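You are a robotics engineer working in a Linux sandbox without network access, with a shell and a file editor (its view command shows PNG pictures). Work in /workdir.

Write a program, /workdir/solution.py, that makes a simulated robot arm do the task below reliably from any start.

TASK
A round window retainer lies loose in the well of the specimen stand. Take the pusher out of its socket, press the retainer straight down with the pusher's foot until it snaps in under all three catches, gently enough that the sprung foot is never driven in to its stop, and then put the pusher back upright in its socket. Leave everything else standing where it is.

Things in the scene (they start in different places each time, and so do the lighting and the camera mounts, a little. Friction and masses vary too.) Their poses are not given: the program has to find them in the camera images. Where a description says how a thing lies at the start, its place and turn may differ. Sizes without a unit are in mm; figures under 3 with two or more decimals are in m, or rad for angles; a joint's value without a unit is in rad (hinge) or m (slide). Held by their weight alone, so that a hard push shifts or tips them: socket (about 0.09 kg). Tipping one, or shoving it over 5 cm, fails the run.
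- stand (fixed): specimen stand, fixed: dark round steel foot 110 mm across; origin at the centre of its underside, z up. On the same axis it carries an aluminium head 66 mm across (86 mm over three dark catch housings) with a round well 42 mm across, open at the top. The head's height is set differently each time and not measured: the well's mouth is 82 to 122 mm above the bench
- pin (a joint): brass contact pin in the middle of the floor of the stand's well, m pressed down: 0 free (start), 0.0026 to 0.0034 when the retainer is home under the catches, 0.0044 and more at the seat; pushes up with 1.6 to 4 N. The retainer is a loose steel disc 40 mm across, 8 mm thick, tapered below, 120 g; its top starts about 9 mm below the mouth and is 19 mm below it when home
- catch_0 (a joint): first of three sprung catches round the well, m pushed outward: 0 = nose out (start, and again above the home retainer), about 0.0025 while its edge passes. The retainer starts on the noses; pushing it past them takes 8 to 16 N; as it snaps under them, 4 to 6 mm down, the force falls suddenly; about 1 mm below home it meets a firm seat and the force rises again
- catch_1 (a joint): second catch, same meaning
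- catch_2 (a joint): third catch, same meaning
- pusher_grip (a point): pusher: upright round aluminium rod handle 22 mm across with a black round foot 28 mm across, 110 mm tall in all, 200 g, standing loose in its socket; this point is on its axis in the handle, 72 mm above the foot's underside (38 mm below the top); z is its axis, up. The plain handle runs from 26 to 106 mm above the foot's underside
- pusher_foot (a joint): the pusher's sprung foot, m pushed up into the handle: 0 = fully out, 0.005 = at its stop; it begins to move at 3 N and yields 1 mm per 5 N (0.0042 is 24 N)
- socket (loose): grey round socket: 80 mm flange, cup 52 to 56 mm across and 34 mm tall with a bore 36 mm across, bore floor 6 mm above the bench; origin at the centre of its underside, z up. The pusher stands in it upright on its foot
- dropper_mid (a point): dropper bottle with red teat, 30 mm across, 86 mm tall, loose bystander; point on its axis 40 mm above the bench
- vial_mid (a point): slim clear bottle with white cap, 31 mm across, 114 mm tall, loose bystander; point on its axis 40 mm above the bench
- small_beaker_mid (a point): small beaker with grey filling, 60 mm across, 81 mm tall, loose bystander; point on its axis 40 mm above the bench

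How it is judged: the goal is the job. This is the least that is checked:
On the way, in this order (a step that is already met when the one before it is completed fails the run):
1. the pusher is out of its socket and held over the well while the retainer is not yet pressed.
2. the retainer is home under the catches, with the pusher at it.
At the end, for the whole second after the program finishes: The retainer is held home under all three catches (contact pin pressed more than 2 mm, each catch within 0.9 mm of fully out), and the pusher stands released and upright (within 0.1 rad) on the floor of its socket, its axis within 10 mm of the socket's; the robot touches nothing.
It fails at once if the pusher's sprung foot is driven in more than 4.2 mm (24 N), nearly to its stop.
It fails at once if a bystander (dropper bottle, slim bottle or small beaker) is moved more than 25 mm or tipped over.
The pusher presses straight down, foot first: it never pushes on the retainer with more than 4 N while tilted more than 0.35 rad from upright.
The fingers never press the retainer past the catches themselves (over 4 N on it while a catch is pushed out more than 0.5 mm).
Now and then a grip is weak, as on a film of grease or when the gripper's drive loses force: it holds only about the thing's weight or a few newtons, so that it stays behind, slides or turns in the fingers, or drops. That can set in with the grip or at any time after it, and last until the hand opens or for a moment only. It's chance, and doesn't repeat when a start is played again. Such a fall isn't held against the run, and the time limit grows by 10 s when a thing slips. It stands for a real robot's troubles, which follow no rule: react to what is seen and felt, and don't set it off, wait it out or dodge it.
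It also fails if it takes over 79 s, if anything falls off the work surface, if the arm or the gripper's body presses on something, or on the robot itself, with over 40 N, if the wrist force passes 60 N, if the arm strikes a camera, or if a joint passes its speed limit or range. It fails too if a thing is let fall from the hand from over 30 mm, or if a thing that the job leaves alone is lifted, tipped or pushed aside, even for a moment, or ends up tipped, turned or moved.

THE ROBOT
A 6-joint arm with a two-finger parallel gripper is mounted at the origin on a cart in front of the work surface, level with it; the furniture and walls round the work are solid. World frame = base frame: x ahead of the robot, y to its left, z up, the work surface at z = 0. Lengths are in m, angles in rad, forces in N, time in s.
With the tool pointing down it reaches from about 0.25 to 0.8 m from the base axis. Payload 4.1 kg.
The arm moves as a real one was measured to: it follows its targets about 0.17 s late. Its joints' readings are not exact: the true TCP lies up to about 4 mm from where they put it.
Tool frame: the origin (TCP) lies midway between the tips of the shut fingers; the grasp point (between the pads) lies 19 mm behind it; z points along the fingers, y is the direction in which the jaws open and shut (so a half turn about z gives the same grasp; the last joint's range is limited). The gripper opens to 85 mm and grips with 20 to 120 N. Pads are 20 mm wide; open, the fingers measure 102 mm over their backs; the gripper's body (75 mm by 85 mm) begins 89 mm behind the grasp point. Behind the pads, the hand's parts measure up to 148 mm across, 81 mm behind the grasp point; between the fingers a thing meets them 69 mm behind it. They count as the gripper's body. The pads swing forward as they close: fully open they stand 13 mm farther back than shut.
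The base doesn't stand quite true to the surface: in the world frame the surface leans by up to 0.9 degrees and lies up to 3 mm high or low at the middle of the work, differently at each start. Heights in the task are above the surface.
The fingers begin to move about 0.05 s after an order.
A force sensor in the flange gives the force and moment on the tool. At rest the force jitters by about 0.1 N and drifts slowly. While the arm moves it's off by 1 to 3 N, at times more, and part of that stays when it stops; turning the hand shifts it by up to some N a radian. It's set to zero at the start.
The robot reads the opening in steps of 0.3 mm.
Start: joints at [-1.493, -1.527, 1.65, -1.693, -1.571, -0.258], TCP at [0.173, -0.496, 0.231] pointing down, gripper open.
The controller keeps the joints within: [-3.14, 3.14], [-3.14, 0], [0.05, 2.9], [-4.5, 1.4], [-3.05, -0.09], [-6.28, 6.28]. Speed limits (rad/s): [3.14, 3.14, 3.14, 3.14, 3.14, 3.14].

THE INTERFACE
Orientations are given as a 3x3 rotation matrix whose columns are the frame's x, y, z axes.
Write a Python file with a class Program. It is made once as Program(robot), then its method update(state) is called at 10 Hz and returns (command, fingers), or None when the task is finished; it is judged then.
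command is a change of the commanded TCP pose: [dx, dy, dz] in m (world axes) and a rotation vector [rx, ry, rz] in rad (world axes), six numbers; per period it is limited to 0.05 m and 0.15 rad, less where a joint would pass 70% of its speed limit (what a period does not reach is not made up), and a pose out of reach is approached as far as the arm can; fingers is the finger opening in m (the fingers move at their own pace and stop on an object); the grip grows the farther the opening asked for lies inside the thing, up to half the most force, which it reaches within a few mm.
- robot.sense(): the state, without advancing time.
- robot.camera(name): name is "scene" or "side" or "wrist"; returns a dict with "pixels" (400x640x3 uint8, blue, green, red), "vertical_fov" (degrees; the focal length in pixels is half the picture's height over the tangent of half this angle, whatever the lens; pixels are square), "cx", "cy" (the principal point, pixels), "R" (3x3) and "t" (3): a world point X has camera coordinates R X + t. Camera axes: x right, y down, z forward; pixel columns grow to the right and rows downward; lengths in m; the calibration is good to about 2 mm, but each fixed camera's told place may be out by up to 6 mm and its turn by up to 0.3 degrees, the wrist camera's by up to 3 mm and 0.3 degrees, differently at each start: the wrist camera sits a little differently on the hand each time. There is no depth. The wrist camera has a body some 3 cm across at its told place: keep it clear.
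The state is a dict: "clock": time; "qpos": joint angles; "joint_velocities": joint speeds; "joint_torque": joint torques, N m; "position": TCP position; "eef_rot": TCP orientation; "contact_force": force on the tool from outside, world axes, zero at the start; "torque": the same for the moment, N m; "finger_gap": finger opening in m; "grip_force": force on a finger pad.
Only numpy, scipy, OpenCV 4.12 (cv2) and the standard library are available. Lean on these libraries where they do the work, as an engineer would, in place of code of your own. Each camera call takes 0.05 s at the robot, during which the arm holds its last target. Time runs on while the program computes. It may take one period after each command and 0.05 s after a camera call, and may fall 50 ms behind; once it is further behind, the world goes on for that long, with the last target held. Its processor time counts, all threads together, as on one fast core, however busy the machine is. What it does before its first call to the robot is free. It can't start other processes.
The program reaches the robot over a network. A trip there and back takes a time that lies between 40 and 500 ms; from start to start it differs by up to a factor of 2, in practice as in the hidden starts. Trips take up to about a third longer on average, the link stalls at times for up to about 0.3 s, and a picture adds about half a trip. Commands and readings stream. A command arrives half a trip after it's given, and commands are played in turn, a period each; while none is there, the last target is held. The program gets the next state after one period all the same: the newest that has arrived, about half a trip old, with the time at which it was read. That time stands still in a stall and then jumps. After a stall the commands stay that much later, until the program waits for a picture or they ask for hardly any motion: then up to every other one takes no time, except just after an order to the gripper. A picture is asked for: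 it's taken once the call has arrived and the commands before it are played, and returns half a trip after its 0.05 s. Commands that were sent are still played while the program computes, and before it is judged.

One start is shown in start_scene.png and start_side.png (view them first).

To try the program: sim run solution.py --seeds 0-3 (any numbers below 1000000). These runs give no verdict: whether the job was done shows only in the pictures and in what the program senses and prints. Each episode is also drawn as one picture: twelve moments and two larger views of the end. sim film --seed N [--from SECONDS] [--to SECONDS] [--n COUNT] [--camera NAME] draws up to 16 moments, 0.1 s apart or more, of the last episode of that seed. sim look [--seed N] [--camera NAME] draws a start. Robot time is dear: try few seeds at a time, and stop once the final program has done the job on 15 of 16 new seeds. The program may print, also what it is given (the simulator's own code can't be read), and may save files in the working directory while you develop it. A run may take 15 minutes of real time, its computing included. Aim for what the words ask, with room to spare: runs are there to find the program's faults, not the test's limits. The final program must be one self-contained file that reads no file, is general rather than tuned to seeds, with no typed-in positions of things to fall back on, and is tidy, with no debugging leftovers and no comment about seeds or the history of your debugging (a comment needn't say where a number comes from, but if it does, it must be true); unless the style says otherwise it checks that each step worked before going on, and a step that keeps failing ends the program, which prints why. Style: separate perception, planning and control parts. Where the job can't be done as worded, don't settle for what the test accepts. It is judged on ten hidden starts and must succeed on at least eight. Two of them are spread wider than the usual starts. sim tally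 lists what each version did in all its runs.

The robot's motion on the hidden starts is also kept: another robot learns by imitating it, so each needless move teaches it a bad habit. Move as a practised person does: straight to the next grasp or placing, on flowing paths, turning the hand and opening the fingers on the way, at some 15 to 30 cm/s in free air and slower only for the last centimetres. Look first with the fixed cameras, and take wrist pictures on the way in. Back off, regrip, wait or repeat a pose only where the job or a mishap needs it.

View /workdir/start_scene.png

View /workdir/start_side.png

```bash
cd /workdir; ls -la; sim --help; sim run --help; sim look --help; sim film --help; nproc; python3 -c "import cv2,scipy,numpy;print(cv2.__version__,scipy.__version__,numpy.__version__)"
```

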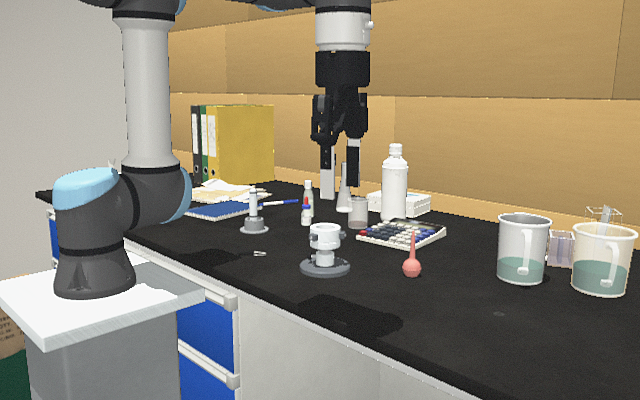

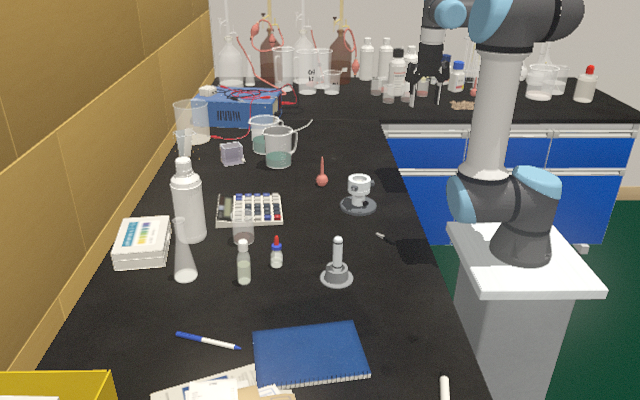

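```text
total 844
drwxr-xr-x  3 agent agent   4096 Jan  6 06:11 .
drwxr-xr-x 23 root  root    4096 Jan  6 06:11 ..
drwxr-xr-x  2 agent agent   4096 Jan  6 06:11 pics
-rw-r--r--  1 agent agent 424406 Jan  1  1970 start_scene.png
-rw-r--r--  1 agent agent 424432 Jan  1  1970 start_side.png
usage: sim [-h] {run,look,film,tally} ...

positional arguments:
  {run,look,film,tally}

options:
  -h, --help            show this help message and exit
usage: sim run [-h] [--seeds SEEDS] [--film] program

positional arguments:
  program

options:
  -h, --help     show this help message and exit
  --seeds SEEDS
  --film
usage: sim look [-h] [--seed SEED] [--camera CAMERA]

options:
  -h, --help       show this help message and exit
  --seed SEED
  --camera CAMERA
usage: sim film [-h] [--seed SEED] [--from START] [--to STOP] [--n N]
                [--camera CAMERA]

options:
  -h, --help       show this help message and exit
  --seed SEED
  --from START
  --to STOP
  --n N
  --camera CAMERA
4
4.12.0 1.16.1 2.3.5
```

```bash
cd /workdir; for s in 0 1 2; do sim look --seed $s; done; sim look --seed 0 --camera wrist; ls -la pics; sim tally
```

```text
picture: /workdir/pics/look_1.png
picture: /workdir/pics/look_2.png
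picture: /workdir/pics/look_3.png
picture: /workdir/pics/look_4.png
total 1552
drwxr-xr-x 2 agent agent   4096 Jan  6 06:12 .
drwxr-xr-x 3 agent agent   4096 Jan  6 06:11 ..
-rw-r--r-- 1 agent agent 404334 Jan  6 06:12 look_1.png
-rw-r--r-- 1 agent agent 417392 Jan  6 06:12 look_2.png
-rw-r--r-- 1 agent agent 416885 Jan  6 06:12 look_3.png
-rw-r--r-- 1 agent agent 337328 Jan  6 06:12 look_4.png
no runs yet
```

View /workdir/pics/look_1.png

View /workdir/pics/look_2.png

View /workdir/pics/look_3.png

View /workdir/pics/look_4.png

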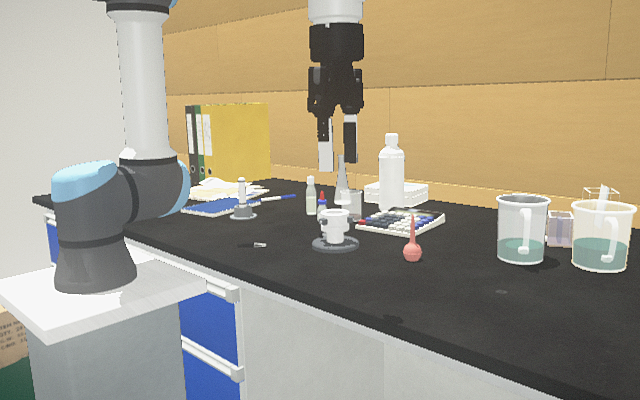

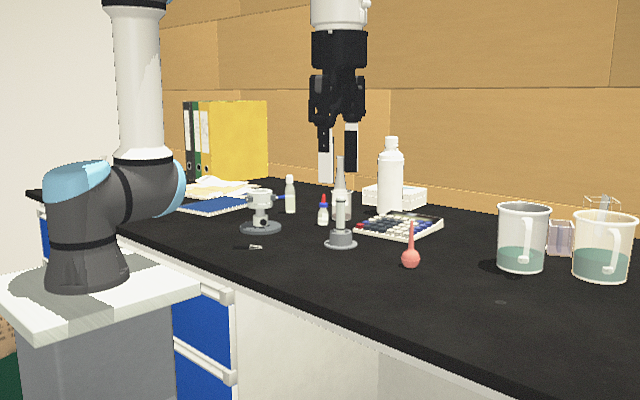

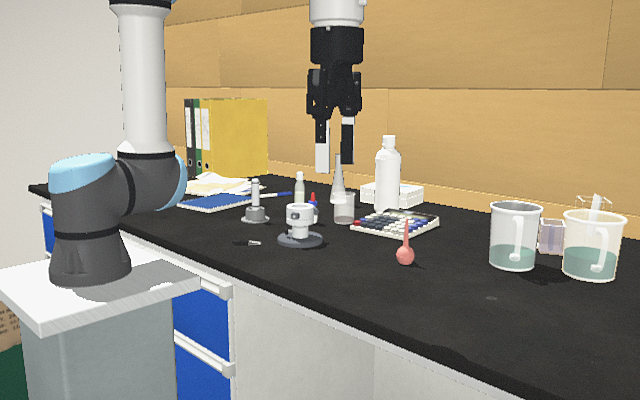

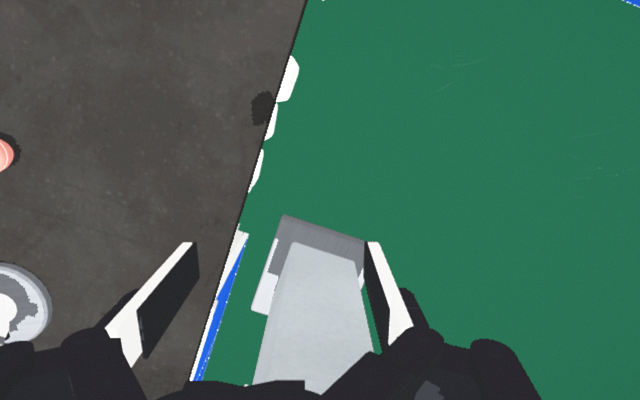

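```bash
cd /workdir; mkdir -p data dev; cat > dev/cap.py <<'E'
import numpy as np, pickle, time, os
class Program:
    def __init__(s, robot):
        s.r=robot
    def update(s, st):
        d={'state':st}
        for n in ('scene','side','wrist'):
            d[n]=s.r.camera(n); print(n, s.r.sense()['clock'])
        name='/workdir/data/cap_%d.pkl'%time.time_ns()
        pickle.dump(d,open(name,'wb'))
        np.set_printoptions(precision=4,suppress=True)
        print(name)
        for n in ('scene','side','wrist'):
            c=d[n]; R=np.array(c['R']);t=np.array(c['t']); print(n,c['vertical_fov'],c['cx'],c['cy'],-R.T@t,R[2],list(c.keys()))
        print(st)
        return None
E
time sim run dev/cap.py --seeds 0-3; ls data pics
```

```text
seed 0: ran (2.11 s)
  peaks (forces smoothed over 0.04 s; joint_speed as a share of its limit): {'wrist_N': 0.02, 'joint_speed': 0.0}
  printed:
    scene 0.2
    side 0.4667
    wrist 0.7417
    /workdir/data/cap_1799216014356928892.pkl
    scene 42.250103650174324 317.6990193836606 201.0900616678026 [-0.3823 -1.0017  0.3458] [ 0.6983  0.6884 -0.1962] ['pixels', 'vertical_fov', 'cx', 'cy', 'R', 't']
    side 43.402445470818336 314.26592863468807 199.2102697674575 [0.5454 1.0708 0.7181] [-0.0114 -0.8817 -0.4717] ['pixels', 'vertical_fov', 'cx', 'cy', 'R', 't']
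    wrist 57.09774925073414 318.7018435361749 196.11884042722198 [ 0.1794 -0.5774  0.4185] [-0.0884  0.253  -0.9634] ['pixels', 'vertical_fov', 'cx', 'cy', 'R', 't']
    {'clock': 0.0, 'qpos': array([-1.4931, -1.5271,  1.6496, -1.6932, -1.5708, -0.2581]), 'joint_velocities': array([ 0.0011, -0.0003, -0.0017, -0.0012, -0.0012, -0.0003]), 'joint_torque': array([ -0.1259, -24.7057, -22.9804,  -2.535 ,   0.004 ,   0.005 ]), 'position': array([ 0.173 , -0.4957,  0.2312]), 'eef_rot': array([[ 0.3295, -0.9441, -0.    ],
           [-0.9441, -0.3295,  0.0001],
           [-0.0001, -0.    , -1.    ]]), 'contact_force': array([0., 0., 0.]), 'torque': array([-0.0001, -0.0012,  0.0007]), 'grip_force': 0.0, 'finger_gap': 0.08533}
seed 1: ran (2.39 s)
  peaks (forces smoothed over 0.04 s; joint_speed as a share of its limit): {'wrist_N': 0.02, 'joint_speed': 0.0}
  printed:
    scene 0.2583
    side 0.625
    wrist 0.9917
    /workdir/data/cap_1799216013862833564.pkl
    scene 42.250103650174324 317.6990193836606 201.0900616678026 [-0.3618 -0.9801  0.365 ] [ 0.6981  0.6832 -0.2144] ['pixels', 'vertical_fov', 'cx', 'cy', 'R', 't']
    side 43.402445470818336 314.26592863468807 199.2102697674575 [0.5718 1.0823 0.7275] [-0.0326 -0.8774 -0.4786] ['pixels', 'vertical_fov', 'cx', 'cy', 'R', 't']
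    wrist 57.09774925073414 318.7018435361749 196.11884042722198 [ 0.1794 -0.5774  0.4185] [-0.0884  0.253  -0.9634] ['pixels', 'vertical_fov', 'cx', 'cy', 'R', 't']
    {'clock': 0.0, 'qpos': array([-1.4931, -1.5271,  1.6496, -1.6932, -1.5708, -0.2581]), 'joint_velocities': array([-0.0002,  0.0004, -0.0013,  0.0002,  0.0019,  0.0013]), 'joint_torque': array([  0.3323, -25.0567, -22.938 ,  -2.5189,   0.0394,   0.0118]), 'position': array([ 0.173 , -0.4957,  0.2312]), 'eef_rot': array([[ 0.3295, -0.9441, -0.    ],
           [-0.9441, -0.3295,  0.0001],
           [-0.0001, -0.    , -1.    ]]), 'contact_force': array([0., 0., 0.]), 'torque': array([0.0135, 0.009 , 0.0051]), 'grip_force': 0.0, 'finger_gap': 0.08533}
seed 2: ran (2.05 s)
  peaks (forces smoothed over 0.04 s; joint_speed as a share of its limit): {'wrist_N': 0.02, 'joint_speed': 0.0}
  printed:
    scene 0.1833
    side 0.4333
    wrist 0.6833
    /workdir/data/cap_1799216015813691367.pkl
    scene 42.250103650174324 317.6990193836606 201.0900616678026 [-0.388  -1.0027  0.3465] [ 0.7003  0.6851 -0.2006] ['pixels', 'vertical_fov', 'cx', 'cy', 'R', 't']
    side 43.402445470818336 314.26592863468807 199.2102697674575 [0.5659 1.0691 0.7356] [-0.0092 -0.8724 -0.4888] ['pixels', 'vertical_fov', 'cx', 'cy', 'R', 't']
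    wrist 57.09774925073414 318.7018435361749 196.11884042722198 [ 0.1794 -0.5774  0.4185] [-0.0884  0.253  -0.9634] ['pixels', 'vertical_fov', 'cx', 'cy', 'R', 't']
    {'clock': 0.0, 'qpos': array([-1.4931, -1.5271,  1.6496, -1.6932, -1.5708, -0.2581]), 'joint_velocities': array([-0.0007, -0.0007,  0.0007,  0.0008,  0.0007, -0.0015]), 'joint_torque': array([ -0.2316, -24.6575, -22.9887,  -2.5386,  -0.0001,  -0.0092]), 'position': array([ 0.173 , -0.4957,  0.2312]), 'eef_rot': array([[ 0.3295, -0.9441, -0.    ],
           [-0.9441, -0.3295,  0.0001],
           [-0.0001, -0.    , -1.    ]]), 'contact_force': array([0., 0., 0.]), 'torque': array([-0.0002,  0.002 ,  0.0015]), 'grip_force': 0.0, 'finger_gap': 0.08533}
seed 3: ran (2.03 s)
  peaks (forces smoothed over 0.04 s; joint_speed as a share of its limit): {'wrist_N': 0.02, 'joint_speed': 0.0}
  printed:
    scene 0.1833
    side 0.425
    wrist 0.675
    /workdir/data/cap_1799216017018692878.pkl
    scene 42.250103650174324 317.6990193836606 201.0900616678026 [-0.3828 -0.9889  0.3434] [ 0.6932  0.6949 -0.1915] ['pixels', 'vertical_fov', 'cx', 'cy', 'R', 't']
    side 43.402445470818336 314.26592863468807 199.2102697674575 [0.5341 1.0711 0.7234] [ 0.0044 -0.873  -0.4877] ['pixels', 'vertical_fov', 'cx', 'cy', 'R', 't']
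    wrist 57.09774925073414 318.7018435361749 196.11884042722198 [ 0.1794 -0.5774  0.4185] [-0.0884  0.253  -0.9634] ['pixels', 'vertical_fov', 'cx', 'cy', 'R', 't']
    {'clock': 0.0, 'qpos': array([-1.4931, -1.5271,  1.6496, -1.6932, -1.5708, -0.2581]), 'joint_velocities': array([-0.0008,  0.0009, -0.0001,  0.0011, -0.    , -0.0008]), 'joint_torque': array([ -0.4246, -24.9592, -22.9598,  -2.5119,  -0.014 ,  -0.0018]), 'position': array([ 0.173 , -0.4957,  0.2312]), 'eef_rot': array([[ 0.3295, -0.9441, -0.    ],
           [-0.9441, -0.3295,  0.0001],
           [-0.0001, -0.    , -1.    ]]), 'contact_force': array([0., 0., 0.]), 'torque': array([-0.0106,  0.0017,  0.0081]), 'grip_force': 0.0, 'finger_gap': 0.08533}
4 run
data:
cap_1799216013862833564.pkl
cap_1799216014356928892.pkl
cap_1799216015813691367.pkl
cap_1799216017018692878.pkl

pics:
look_1.png
look_2.png
look_3.png
look_4.png

real	0m18.550s
user	0m0.041s
sys	0m0.062s
```

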